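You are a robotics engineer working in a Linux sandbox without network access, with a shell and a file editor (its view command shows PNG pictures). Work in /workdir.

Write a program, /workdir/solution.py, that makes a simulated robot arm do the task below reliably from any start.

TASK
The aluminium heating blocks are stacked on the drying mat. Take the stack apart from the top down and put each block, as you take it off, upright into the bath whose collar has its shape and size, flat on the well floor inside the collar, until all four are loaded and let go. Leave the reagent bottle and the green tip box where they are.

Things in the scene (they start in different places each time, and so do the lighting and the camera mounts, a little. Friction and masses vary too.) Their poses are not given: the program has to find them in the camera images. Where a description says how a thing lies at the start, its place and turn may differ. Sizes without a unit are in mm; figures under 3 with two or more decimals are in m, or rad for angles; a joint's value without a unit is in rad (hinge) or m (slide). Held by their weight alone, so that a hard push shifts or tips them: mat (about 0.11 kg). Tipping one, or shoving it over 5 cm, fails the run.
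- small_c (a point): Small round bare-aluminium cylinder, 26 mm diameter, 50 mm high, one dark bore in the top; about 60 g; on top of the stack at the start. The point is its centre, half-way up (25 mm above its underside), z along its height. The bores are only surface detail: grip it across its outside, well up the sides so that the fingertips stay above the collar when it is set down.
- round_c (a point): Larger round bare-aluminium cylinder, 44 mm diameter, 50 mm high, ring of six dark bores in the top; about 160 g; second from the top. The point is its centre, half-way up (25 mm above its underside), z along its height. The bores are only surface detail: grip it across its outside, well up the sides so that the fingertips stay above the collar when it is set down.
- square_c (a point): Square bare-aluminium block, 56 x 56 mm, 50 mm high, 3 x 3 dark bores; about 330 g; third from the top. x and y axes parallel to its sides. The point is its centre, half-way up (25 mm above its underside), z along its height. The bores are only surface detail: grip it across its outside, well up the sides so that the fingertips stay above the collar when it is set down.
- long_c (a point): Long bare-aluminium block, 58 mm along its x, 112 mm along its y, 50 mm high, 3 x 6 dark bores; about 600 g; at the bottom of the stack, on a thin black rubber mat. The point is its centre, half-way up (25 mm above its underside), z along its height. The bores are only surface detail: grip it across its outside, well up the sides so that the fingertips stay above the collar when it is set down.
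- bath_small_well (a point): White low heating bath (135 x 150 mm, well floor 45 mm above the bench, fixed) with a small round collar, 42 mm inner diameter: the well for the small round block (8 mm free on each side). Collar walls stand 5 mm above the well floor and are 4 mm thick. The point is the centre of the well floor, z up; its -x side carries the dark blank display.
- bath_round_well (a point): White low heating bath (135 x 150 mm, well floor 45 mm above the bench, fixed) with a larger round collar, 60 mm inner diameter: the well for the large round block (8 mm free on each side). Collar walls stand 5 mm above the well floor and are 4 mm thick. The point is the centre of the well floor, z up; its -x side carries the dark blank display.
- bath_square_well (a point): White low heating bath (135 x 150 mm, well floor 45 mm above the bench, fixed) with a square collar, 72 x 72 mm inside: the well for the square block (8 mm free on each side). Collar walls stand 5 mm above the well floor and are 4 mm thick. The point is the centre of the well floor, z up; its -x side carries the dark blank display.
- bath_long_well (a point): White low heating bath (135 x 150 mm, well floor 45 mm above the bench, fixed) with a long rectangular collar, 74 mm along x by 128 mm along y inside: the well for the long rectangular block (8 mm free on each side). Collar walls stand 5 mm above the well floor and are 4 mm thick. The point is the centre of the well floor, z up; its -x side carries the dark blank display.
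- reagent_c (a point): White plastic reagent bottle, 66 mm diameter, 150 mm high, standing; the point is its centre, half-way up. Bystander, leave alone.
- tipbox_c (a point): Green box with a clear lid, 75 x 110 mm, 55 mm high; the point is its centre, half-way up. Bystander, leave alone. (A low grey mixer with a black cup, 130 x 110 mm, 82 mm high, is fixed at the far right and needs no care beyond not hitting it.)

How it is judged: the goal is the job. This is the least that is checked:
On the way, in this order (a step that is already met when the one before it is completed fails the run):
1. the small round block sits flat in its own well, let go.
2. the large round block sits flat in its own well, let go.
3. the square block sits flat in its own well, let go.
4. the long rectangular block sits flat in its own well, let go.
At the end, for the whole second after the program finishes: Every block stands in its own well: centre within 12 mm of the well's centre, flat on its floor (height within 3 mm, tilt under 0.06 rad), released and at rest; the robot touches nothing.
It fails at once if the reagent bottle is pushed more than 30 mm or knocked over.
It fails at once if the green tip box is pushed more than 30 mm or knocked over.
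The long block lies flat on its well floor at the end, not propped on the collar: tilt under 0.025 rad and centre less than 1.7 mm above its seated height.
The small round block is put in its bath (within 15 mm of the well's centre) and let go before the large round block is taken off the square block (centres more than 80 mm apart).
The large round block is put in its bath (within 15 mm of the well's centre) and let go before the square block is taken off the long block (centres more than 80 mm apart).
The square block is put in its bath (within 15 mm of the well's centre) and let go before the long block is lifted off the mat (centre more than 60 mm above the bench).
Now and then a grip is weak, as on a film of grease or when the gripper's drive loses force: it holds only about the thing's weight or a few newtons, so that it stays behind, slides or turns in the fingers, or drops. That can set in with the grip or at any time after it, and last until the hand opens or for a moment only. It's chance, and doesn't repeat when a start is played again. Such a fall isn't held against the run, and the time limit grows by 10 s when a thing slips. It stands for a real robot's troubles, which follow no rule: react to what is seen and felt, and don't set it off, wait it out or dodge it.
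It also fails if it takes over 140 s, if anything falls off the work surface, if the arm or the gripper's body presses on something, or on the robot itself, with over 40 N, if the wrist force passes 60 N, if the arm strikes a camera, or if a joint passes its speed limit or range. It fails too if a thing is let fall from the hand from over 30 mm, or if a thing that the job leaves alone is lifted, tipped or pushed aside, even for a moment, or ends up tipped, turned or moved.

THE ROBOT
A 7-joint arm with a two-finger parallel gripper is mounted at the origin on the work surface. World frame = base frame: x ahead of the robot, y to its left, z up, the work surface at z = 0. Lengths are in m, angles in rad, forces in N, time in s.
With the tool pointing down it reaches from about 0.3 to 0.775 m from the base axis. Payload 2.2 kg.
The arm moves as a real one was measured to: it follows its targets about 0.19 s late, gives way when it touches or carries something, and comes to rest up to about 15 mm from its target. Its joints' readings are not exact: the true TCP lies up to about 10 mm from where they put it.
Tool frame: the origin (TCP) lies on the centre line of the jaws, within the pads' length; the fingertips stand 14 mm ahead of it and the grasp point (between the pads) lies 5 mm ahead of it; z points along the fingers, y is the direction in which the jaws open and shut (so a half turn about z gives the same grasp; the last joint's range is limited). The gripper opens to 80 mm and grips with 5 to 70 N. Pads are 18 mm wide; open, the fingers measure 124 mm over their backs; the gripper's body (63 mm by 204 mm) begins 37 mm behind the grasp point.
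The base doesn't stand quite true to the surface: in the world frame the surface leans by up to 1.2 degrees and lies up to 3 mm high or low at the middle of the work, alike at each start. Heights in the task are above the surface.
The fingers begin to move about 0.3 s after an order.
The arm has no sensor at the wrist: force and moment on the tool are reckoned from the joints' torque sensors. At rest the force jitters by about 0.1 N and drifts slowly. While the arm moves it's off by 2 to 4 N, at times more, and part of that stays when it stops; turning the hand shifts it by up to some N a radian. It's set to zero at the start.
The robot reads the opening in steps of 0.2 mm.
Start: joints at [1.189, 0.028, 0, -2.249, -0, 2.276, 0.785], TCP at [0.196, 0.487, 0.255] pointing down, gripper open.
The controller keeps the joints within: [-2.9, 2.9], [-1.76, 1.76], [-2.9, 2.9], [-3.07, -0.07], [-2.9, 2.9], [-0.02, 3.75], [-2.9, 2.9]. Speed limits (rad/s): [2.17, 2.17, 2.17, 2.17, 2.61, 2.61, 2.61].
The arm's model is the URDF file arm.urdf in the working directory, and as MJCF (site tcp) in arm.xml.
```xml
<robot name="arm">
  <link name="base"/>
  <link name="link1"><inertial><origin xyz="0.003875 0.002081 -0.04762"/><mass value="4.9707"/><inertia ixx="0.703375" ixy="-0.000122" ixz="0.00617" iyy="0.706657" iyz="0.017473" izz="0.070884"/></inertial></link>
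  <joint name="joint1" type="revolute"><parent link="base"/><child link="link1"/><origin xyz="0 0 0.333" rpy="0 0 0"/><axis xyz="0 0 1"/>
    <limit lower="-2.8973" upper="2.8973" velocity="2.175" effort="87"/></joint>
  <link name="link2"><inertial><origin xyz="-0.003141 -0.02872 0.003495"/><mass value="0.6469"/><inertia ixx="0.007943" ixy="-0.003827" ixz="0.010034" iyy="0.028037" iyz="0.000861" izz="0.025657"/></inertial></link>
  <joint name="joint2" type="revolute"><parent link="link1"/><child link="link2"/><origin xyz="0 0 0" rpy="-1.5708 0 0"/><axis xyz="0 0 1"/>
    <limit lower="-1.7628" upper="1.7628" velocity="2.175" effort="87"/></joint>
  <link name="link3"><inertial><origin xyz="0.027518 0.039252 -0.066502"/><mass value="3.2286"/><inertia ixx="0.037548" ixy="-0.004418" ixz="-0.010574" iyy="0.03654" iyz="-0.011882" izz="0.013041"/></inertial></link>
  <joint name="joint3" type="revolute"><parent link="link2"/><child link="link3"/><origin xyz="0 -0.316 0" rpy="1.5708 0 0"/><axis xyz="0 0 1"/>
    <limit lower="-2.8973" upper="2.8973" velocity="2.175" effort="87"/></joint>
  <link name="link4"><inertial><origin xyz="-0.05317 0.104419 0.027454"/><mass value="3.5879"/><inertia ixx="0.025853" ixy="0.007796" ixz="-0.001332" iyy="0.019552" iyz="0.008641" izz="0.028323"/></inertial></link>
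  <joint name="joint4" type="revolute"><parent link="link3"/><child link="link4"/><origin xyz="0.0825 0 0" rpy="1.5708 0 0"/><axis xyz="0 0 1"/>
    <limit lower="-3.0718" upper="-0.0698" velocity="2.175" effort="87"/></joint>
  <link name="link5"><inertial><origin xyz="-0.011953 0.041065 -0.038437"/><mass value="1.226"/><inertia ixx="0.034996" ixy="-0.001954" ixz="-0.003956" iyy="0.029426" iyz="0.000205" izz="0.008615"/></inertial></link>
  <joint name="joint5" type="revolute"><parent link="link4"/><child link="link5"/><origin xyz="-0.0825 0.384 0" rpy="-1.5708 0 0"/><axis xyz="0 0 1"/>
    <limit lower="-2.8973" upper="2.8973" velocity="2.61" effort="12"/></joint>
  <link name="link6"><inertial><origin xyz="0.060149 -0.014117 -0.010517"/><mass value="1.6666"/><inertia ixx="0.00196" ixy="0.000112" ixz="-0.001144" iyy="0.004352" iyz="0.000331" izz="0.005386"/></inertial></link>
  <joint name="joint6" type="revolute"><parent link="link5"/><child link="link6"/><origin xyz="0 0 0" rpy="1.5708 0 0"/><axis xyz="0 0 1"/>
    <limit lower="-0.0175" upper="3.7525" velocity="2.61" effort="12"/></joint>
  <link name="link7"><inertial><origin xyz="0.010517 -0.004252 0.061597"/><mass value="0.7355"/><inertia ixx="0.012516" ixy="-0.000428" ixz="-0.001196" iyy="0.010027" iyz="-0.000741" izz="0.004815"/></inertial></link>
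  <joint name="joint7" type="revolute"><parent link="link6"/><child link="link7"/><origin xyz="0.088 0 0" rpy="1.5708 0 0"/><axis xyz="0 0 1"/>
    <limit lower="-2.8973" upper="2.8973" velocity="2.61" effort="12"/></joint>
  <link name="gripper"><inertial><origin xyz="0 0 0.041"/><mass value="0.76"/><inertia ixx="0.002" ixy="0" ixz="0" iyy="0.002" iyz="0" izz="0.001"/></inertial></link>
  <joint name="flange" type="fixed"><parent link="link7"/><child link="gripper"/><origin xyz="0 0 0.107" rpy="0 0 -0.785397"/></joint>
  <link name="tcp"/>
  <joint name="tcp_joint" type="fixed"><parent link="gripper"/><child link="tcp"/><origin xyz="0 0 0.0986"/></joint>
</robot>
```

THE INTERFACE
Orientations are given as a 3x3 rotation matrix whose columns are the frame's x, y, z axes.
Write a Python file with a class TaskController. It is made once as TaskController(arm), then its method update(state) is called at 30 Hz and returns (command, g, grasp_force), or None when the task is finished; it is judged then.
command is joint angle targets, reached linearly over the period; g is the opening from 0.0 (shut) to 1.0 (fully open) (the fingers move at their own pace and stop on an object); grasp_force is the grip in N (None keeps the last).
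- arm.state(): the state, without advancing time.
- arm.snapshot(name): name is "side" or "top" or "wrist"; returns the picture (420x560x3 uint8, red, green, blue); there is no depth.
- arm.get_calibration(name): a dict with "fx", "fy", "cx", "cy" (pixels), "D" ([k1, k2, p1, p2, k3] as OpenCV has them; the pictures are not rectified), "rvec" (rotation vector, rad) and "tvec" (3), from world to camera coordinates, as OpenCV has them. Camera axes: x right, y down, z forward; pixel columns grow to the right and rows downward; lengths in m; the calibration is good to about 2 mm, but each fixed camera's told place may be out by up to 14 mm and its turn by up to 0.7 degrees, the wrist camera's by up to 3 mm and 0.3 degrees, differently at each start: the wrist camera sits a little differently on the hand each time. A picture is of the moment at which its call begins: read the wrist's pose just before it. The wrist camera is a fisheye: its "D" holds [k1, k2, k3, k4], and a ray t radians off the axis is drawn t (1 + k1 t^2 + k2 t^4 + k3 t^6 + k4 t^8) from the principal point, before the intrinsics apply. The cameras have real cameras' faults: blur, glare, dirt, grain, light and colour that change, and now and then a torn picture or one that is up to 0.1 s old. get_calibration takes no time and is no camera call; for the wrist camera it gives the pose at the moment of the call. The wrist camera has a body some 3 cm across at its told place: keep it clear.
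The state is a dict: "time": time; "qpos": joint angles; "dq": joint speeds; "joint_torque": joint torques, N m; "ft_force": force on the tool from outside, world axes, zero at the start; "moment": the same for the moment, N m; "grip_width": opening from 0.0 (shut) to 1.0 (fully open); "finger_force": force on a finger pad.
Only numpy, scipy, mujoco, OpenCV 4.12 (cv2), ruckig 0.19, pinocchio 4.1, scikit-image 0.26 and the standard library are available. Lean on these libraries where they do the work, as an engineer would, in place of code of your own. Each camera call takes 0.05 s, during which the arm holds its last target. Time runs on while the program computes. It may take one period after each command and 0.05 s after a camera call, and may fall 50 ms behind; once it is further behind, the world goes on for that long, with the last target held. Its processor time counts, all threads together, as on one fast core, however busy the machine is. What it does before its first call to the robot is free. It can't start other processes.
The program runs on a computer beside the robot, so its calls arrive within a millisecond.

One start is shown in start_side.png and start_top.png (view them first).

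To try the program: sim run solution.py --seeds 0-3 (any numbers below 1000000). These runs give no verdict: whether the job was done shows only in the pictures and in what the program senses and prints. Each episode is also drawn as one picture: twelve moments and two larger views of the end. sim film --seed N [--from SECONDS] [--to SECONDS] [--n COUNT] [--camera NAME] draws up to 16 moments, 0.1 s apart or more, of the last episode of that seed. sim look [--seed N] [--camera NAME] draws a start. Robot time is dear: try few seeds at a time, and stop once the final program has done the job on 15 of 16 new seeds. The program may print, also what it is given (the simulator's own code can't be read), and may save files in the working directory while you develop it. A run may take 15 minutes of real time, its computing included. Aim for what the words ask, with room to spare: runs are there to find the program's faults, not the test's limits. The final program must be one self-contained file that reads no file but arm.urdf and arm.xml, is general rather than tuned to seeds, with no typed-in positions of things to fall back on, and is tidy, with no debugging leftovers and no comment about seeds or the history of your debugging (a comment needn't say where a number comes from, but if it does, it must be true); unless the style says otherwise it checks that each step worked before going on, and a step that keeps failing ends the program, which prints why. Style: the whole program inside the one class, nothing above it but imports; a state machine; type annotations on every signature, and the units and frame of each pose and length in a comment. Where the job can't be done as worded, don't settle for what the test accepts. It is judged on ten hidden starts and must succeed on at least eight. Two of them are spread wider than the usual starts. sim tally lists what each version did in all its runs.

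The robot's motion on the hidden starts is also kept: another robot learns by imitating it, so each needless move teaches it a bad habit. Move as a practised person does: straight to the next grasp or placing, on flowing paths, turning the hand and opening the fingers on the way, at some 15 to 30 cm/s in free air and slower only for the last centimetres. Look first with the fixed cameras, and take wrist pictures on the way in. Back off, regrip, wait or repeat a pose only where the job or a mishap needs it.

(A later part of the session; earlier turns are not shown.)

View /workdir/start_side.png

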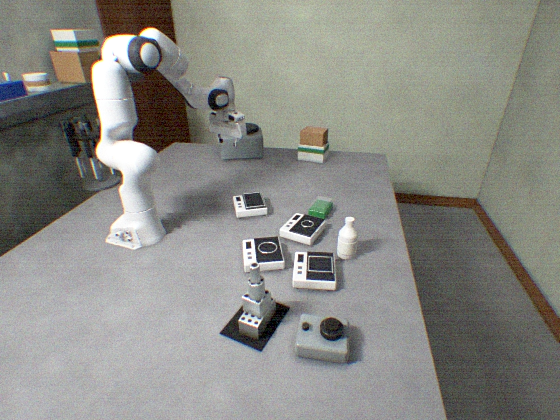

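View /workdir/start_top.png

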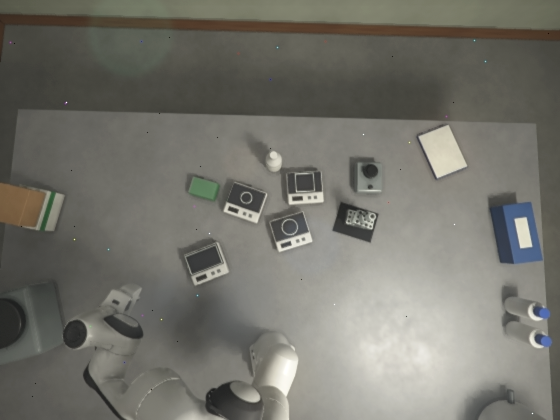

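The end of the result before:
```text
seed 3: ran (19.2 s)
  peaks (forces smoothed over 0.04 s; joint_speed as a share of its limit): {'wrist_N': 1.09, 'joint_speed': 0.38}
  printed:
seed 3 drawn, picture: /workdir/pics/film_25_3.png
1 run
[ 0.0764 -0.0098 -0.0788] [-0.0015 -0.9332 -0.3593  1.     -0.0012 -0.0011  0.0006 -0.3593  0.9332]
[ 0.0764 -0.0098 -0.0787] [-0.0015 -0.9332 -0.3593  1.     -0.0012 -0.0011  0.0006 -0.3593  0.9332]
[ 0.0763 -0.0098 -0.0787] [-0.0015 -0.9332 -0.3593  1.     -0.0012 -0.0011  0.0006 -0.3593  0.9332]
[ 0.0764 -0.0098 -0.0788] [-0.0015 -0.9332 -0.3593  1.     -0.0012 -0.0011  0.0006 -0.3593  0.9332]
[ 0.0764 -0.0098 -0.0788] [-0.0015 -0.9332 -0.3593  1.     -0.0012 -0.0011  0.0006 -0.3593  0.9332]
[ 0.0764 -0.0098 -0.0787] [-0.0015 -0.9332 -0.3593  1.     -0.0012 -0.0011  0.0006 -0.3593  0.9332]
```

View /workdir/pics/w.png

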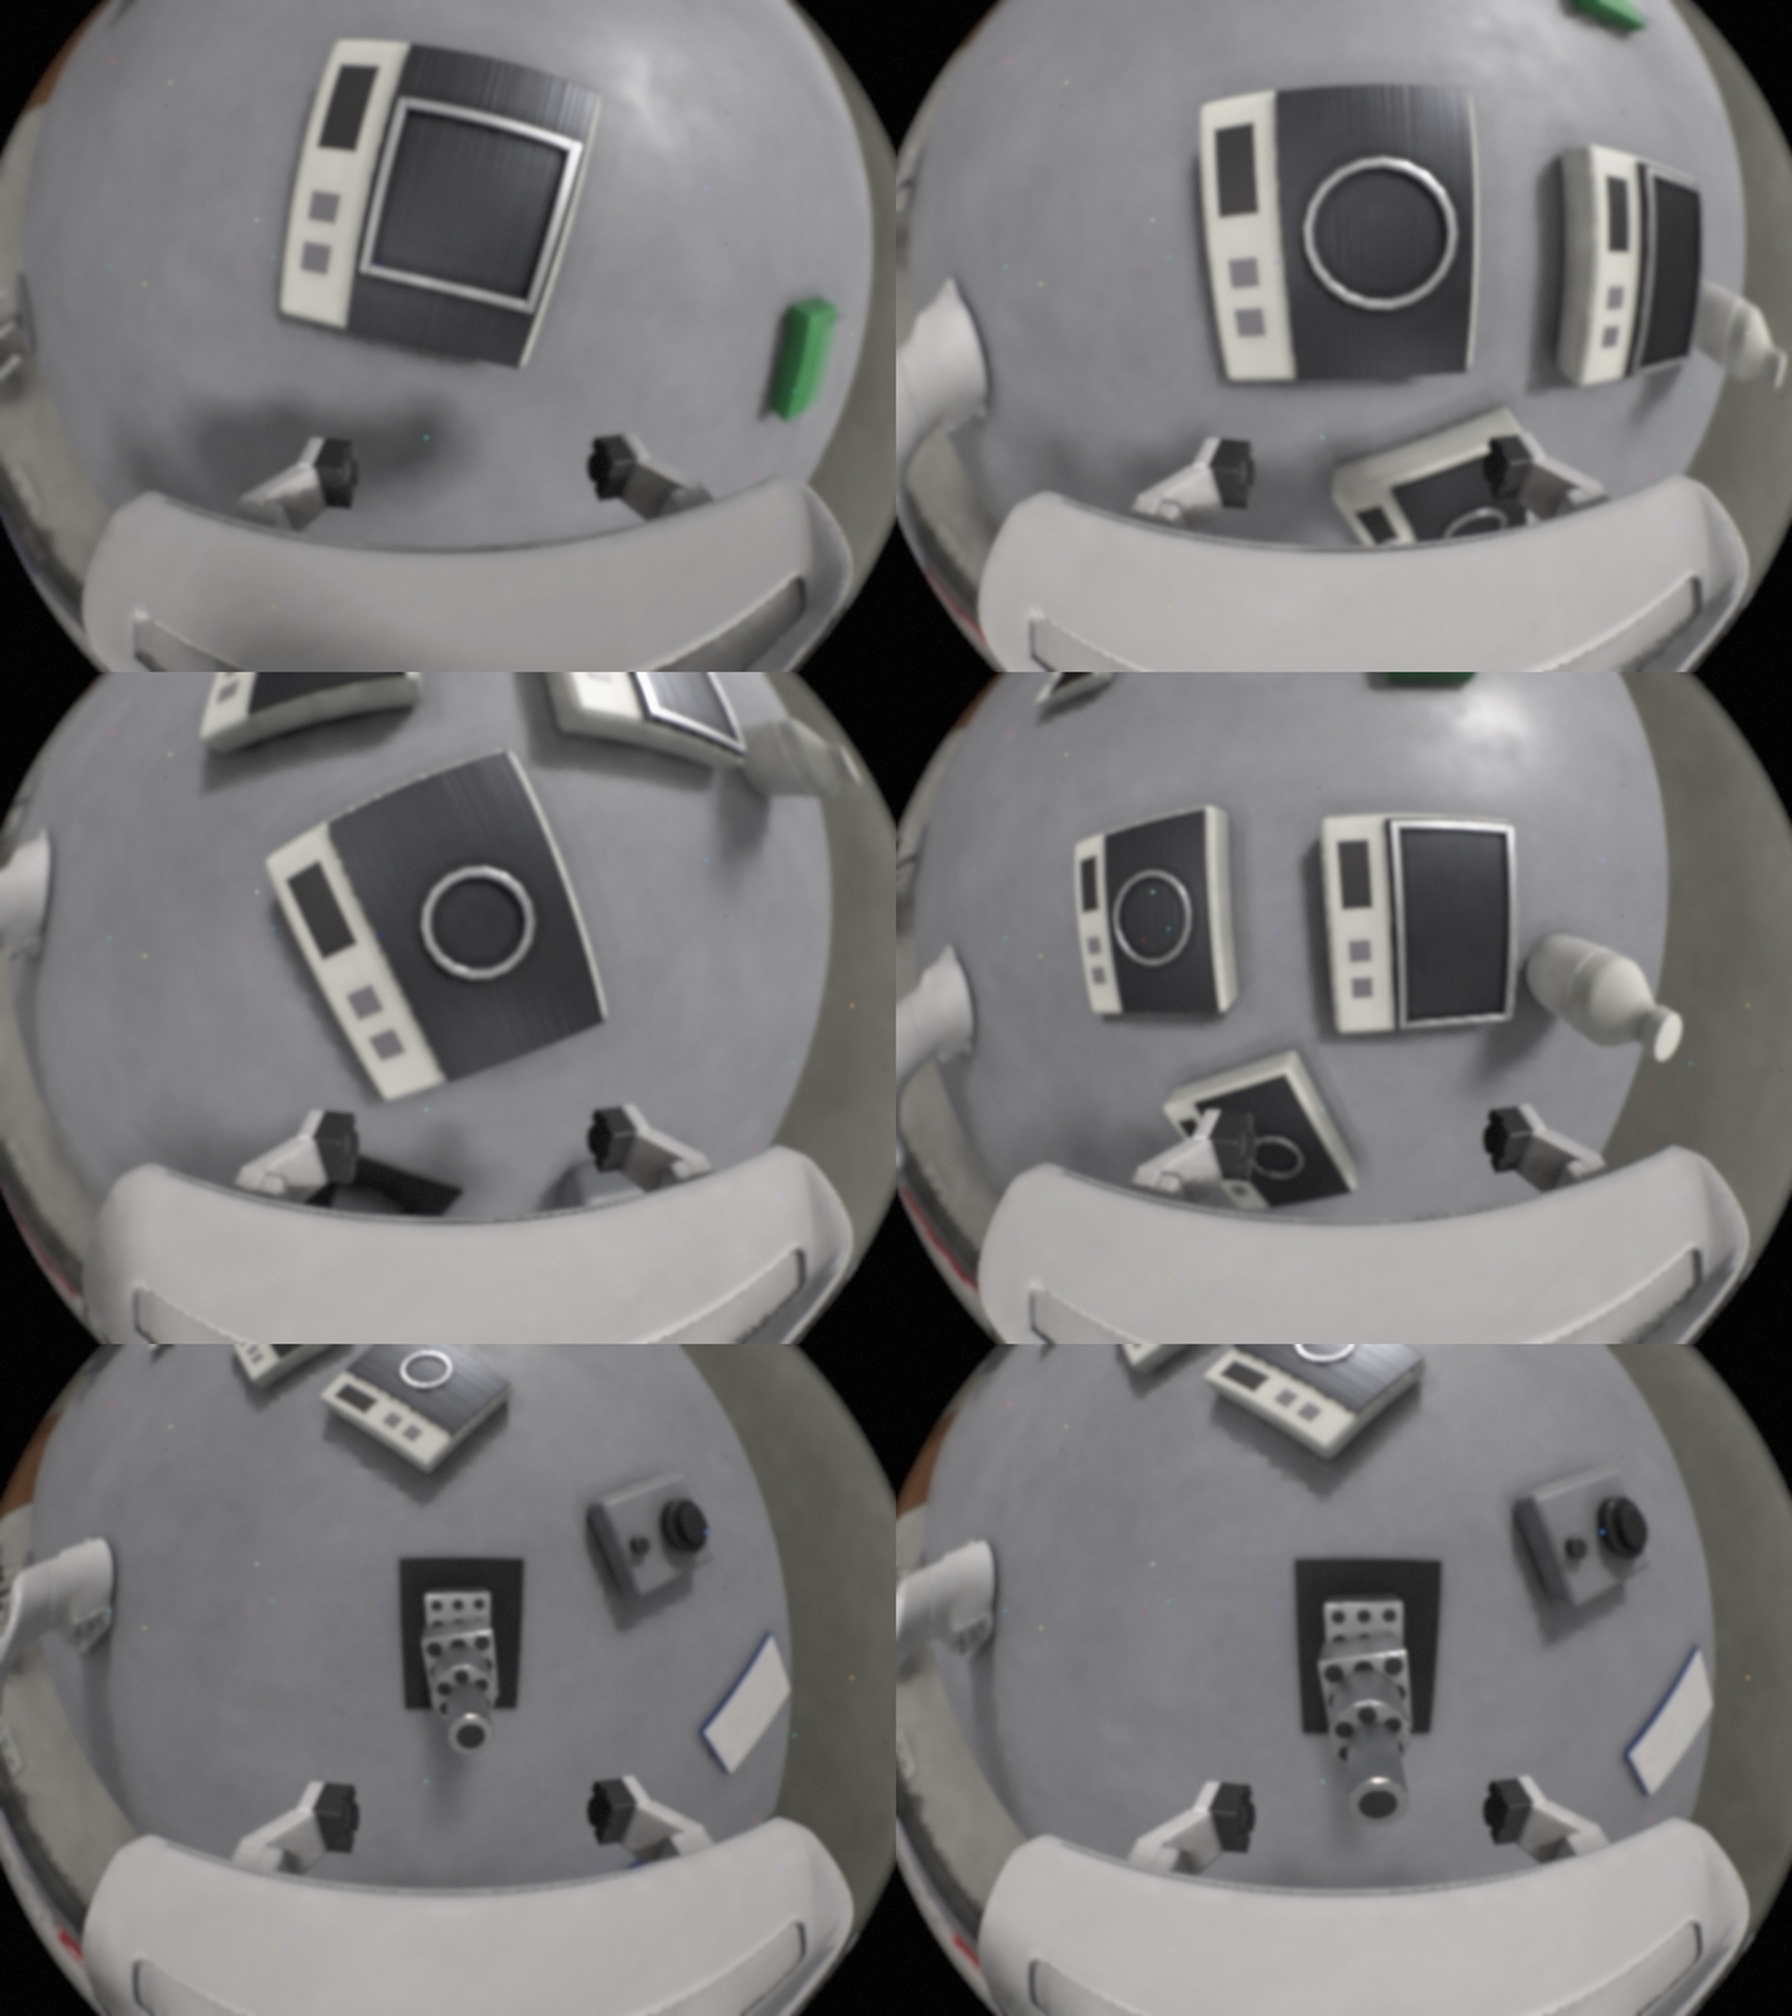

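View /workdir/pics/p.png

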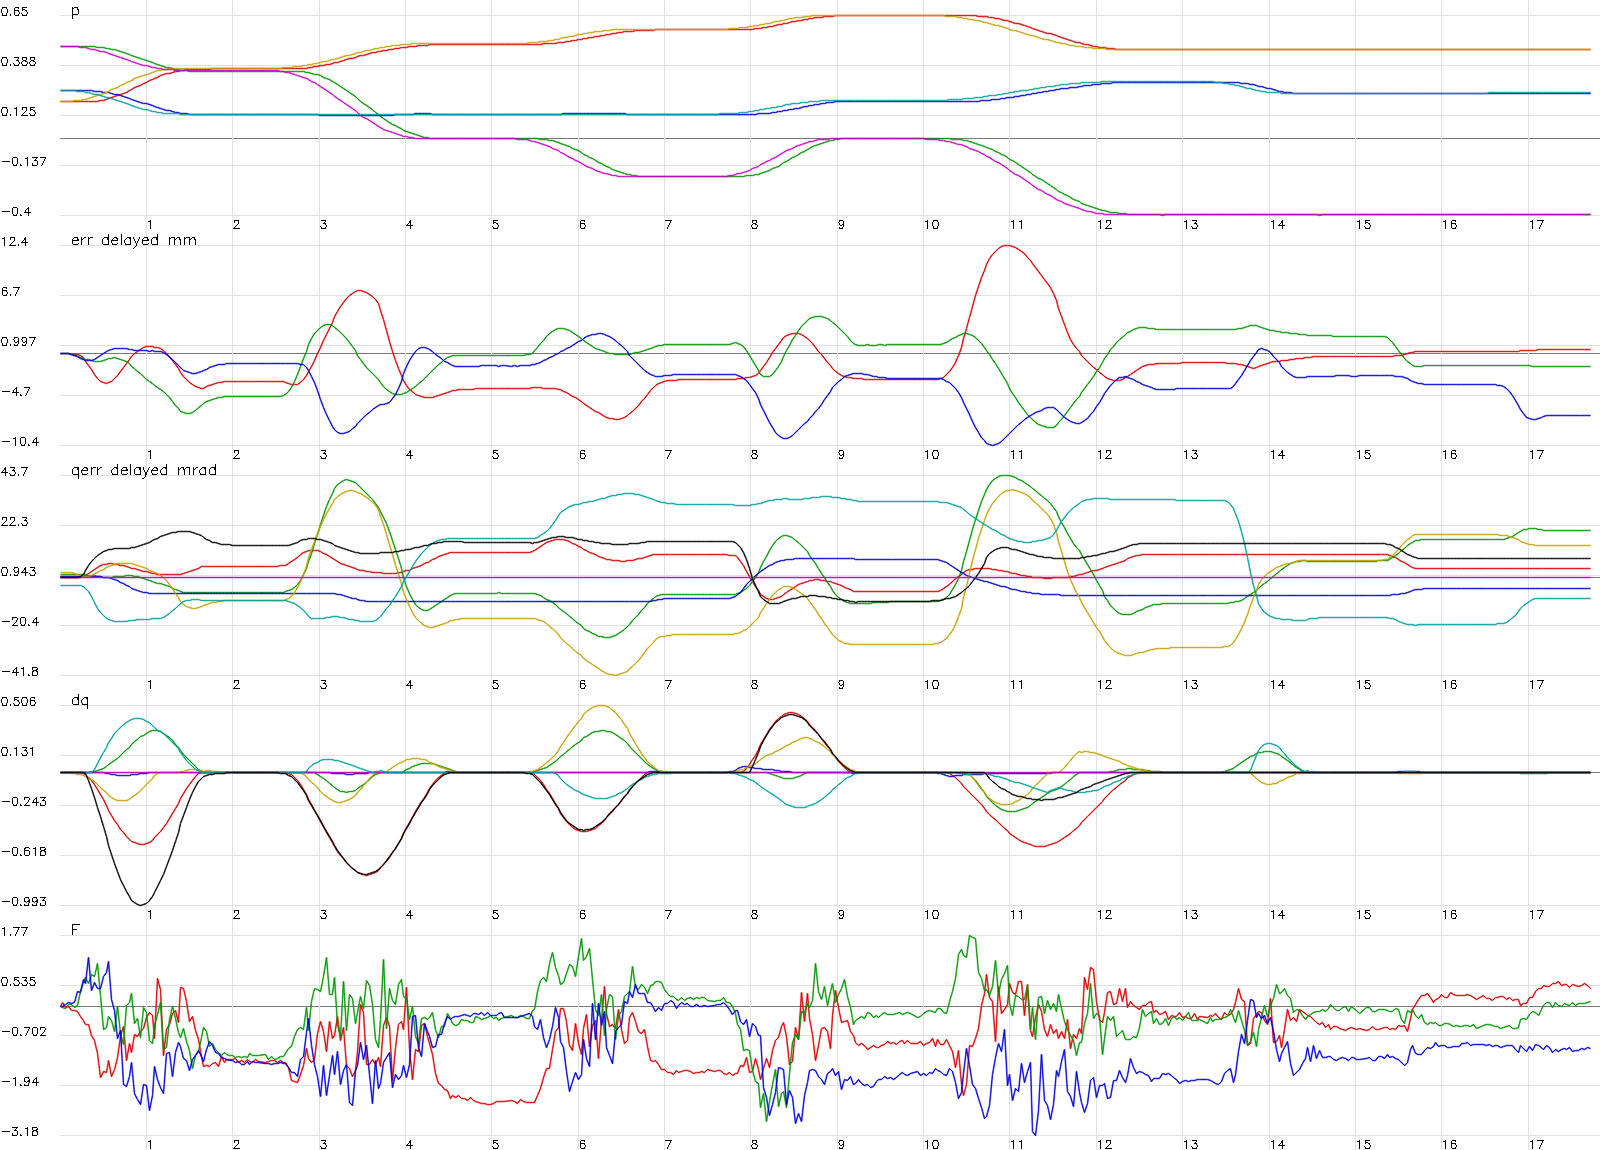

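```bash
cd /workdir; cat > dev/armsim.py <<'E'
import numpy as np,mujoco,pickle
class Sim:
    """impedance + Coulomb friction surrogate"""
    def __init__(s,x,q):
        s.m=mujoco.MjModel.from_xml_path('arm.xml');s.m.opt.gravity[:]=0;s.m.opt.timestep=1/300;s.d=mujoco.MjData(s.m);s.d.qpos[:]=q
        s.Kq=np.array([40,30,50,25,35,25,10.])*x[0];s.Dq=np.array([4,6,5,5,3,2,1.])*x[1]
        s.Kx=np.r_[[750*x[2]]*3,[15*x[3]]*3];s.Dx=np.r_[[37*x[4]]*3,[2*x[5]]*3]
        s.m.dof_frictionloss[:]=np.abs(x[6:13]);s.m.dof_solimp[:,:2]=.999;s.m.dof_solref[:,0]=.007;s.delay=x[13]*.03;s.T=[-1,0];s.Q=[q,q];s.F=np.zeros(3)
    def step(s,qc,dt=1/30):
        m,d=s.m,s.d;s.T.append(d.time+dt);s.Q.append(qc.copy());J=np.zeros((6,7));T=s.T[-8:];Q=np.array(s.Q[-8:])
        for i in range(round(dt*300)):
            mujoco.mj_step1(m,d);mujoco.mj_jacSite(m,d,J[:3],J[3:],0)
            u=np.interp(d.time-s.delay,T,range(len(T)));k=min(int(u),len(T)-2);e=Q[k]+(Q[k+1]-Q[k])*(u-k)-d.qpos
            d.qfrc_applied[:]=s.Kq*e-s.Dq*d.qvel+J.T@(s.Kx*(J@e)-s.Dx*(J@d.qvel))+J[:3].T@s.F;mujoco.mj_step2(m,d)
        return d.qpos.copy()
if __name__=='__main__':
    from scipy.optimize import least_squares
    np.set_printoptions(precision=3,suppress=True,linewidth=150)
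    L=pickle.load(open('data/e3.pkl','rb'))['log'];t=np.array([l[0]['time'] for l in L]);q=np.array([l[0]['qpos'] for l in L]);qc=np.array([l[1] for l in L])
    def r(x):
        s=Sim(x,q[0]);o=[]
        for i in range(len(t)-1):
            y=s.step(qc[i])
            if t[i+1]-t[i]>.04: y=s.step(qc[i],t[i+1]-t[i]-1/30)
            o.append(y-q[i+1])
        return np.ravel(o)*1e3
    x=np.r_[np.ones(6),[1,1,1,1,.5,.5,.3],1.];print(r(x).reshape(-1,7).std(0))
    R=least_squares(r,x,diff_step=.02,max_nfev=15);print(R.x,R.fun.reshape(-1,7).std(0));np.save('data/armx.npy',R.x)
E
time python dev/armsim.py
cat > /tmp/a.py <<'E'
import pickle,numpy as np,cv2,sys
d=pickle.load(open('data/e3.pkl','rb'))
def rect(i,c,z,yaw,half,res):
    i=d['ims'][i];k=i['cal'];a=np.arange(-half,half,res);X,Y=np.meshgrid(a,-a);cs,sn=np.cos(yaw),np.sin(yaw)
    P=np.stack([c[0]+cs*X-sn*Y,c[1]+sn*X+cs*Y,X*0+z],-1).reshape(-1,1,3)
    uv=cv2.fisheye.projectPoints(P,np.array(k['rvec']),np.array(k['tvec']),np.array([[k['fx'],0,k['cx']],[0,k['fy'],k['cy']],[0,0,1]]),np.array(k['D']))[0].reshape(*X.shape,2).astype('f4')
    return cv2.remap(i['im'],uv,None,cv2.INTER_CUBIC)[...,::-1]
A=[rect(0,(.37,.42),.045,-.25,.1,1/3000),rect(1,(.5,.055),.045,0,.1,1/3000),rect(3,(.715,.04),.045,0.03,.1,1/3000)]
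B=[rect(5,(.47,-.4),z,-.47,.1,1/3000) for z in (.003,.053,.103)]
C=[rect(5,(.47,-.4),z,-.47,.05,1/6000) for z in (.153,.203)]+[cv2.resize(d['ims'][-2]['im'][170:370,230:430,::-1],None,fx=3,fy=3,interpolation=cv2.INTER_CUBIC)]
cv2.imwrite('pics/w.png',np.vstack([np.hstack([a[:600,:600] for a in x]) for x in (A,B,C)]))
E
python /tmp/a.py
```

View /workdir/pics/w.png

```text
[18.766 11.635  2.422  8.986  1.343 12.425 17.601]
[0.862 1.032 0.489 1.103 0.86  1.013 0.971 0.791 0.723 0.473 0.585 0.665 0.348 2.309] [1.678 3.105 1.066 2.618 0.08  3.451 1.366]

real	0m20.658s
user	0m23.644s
sys	0m0.193s
```

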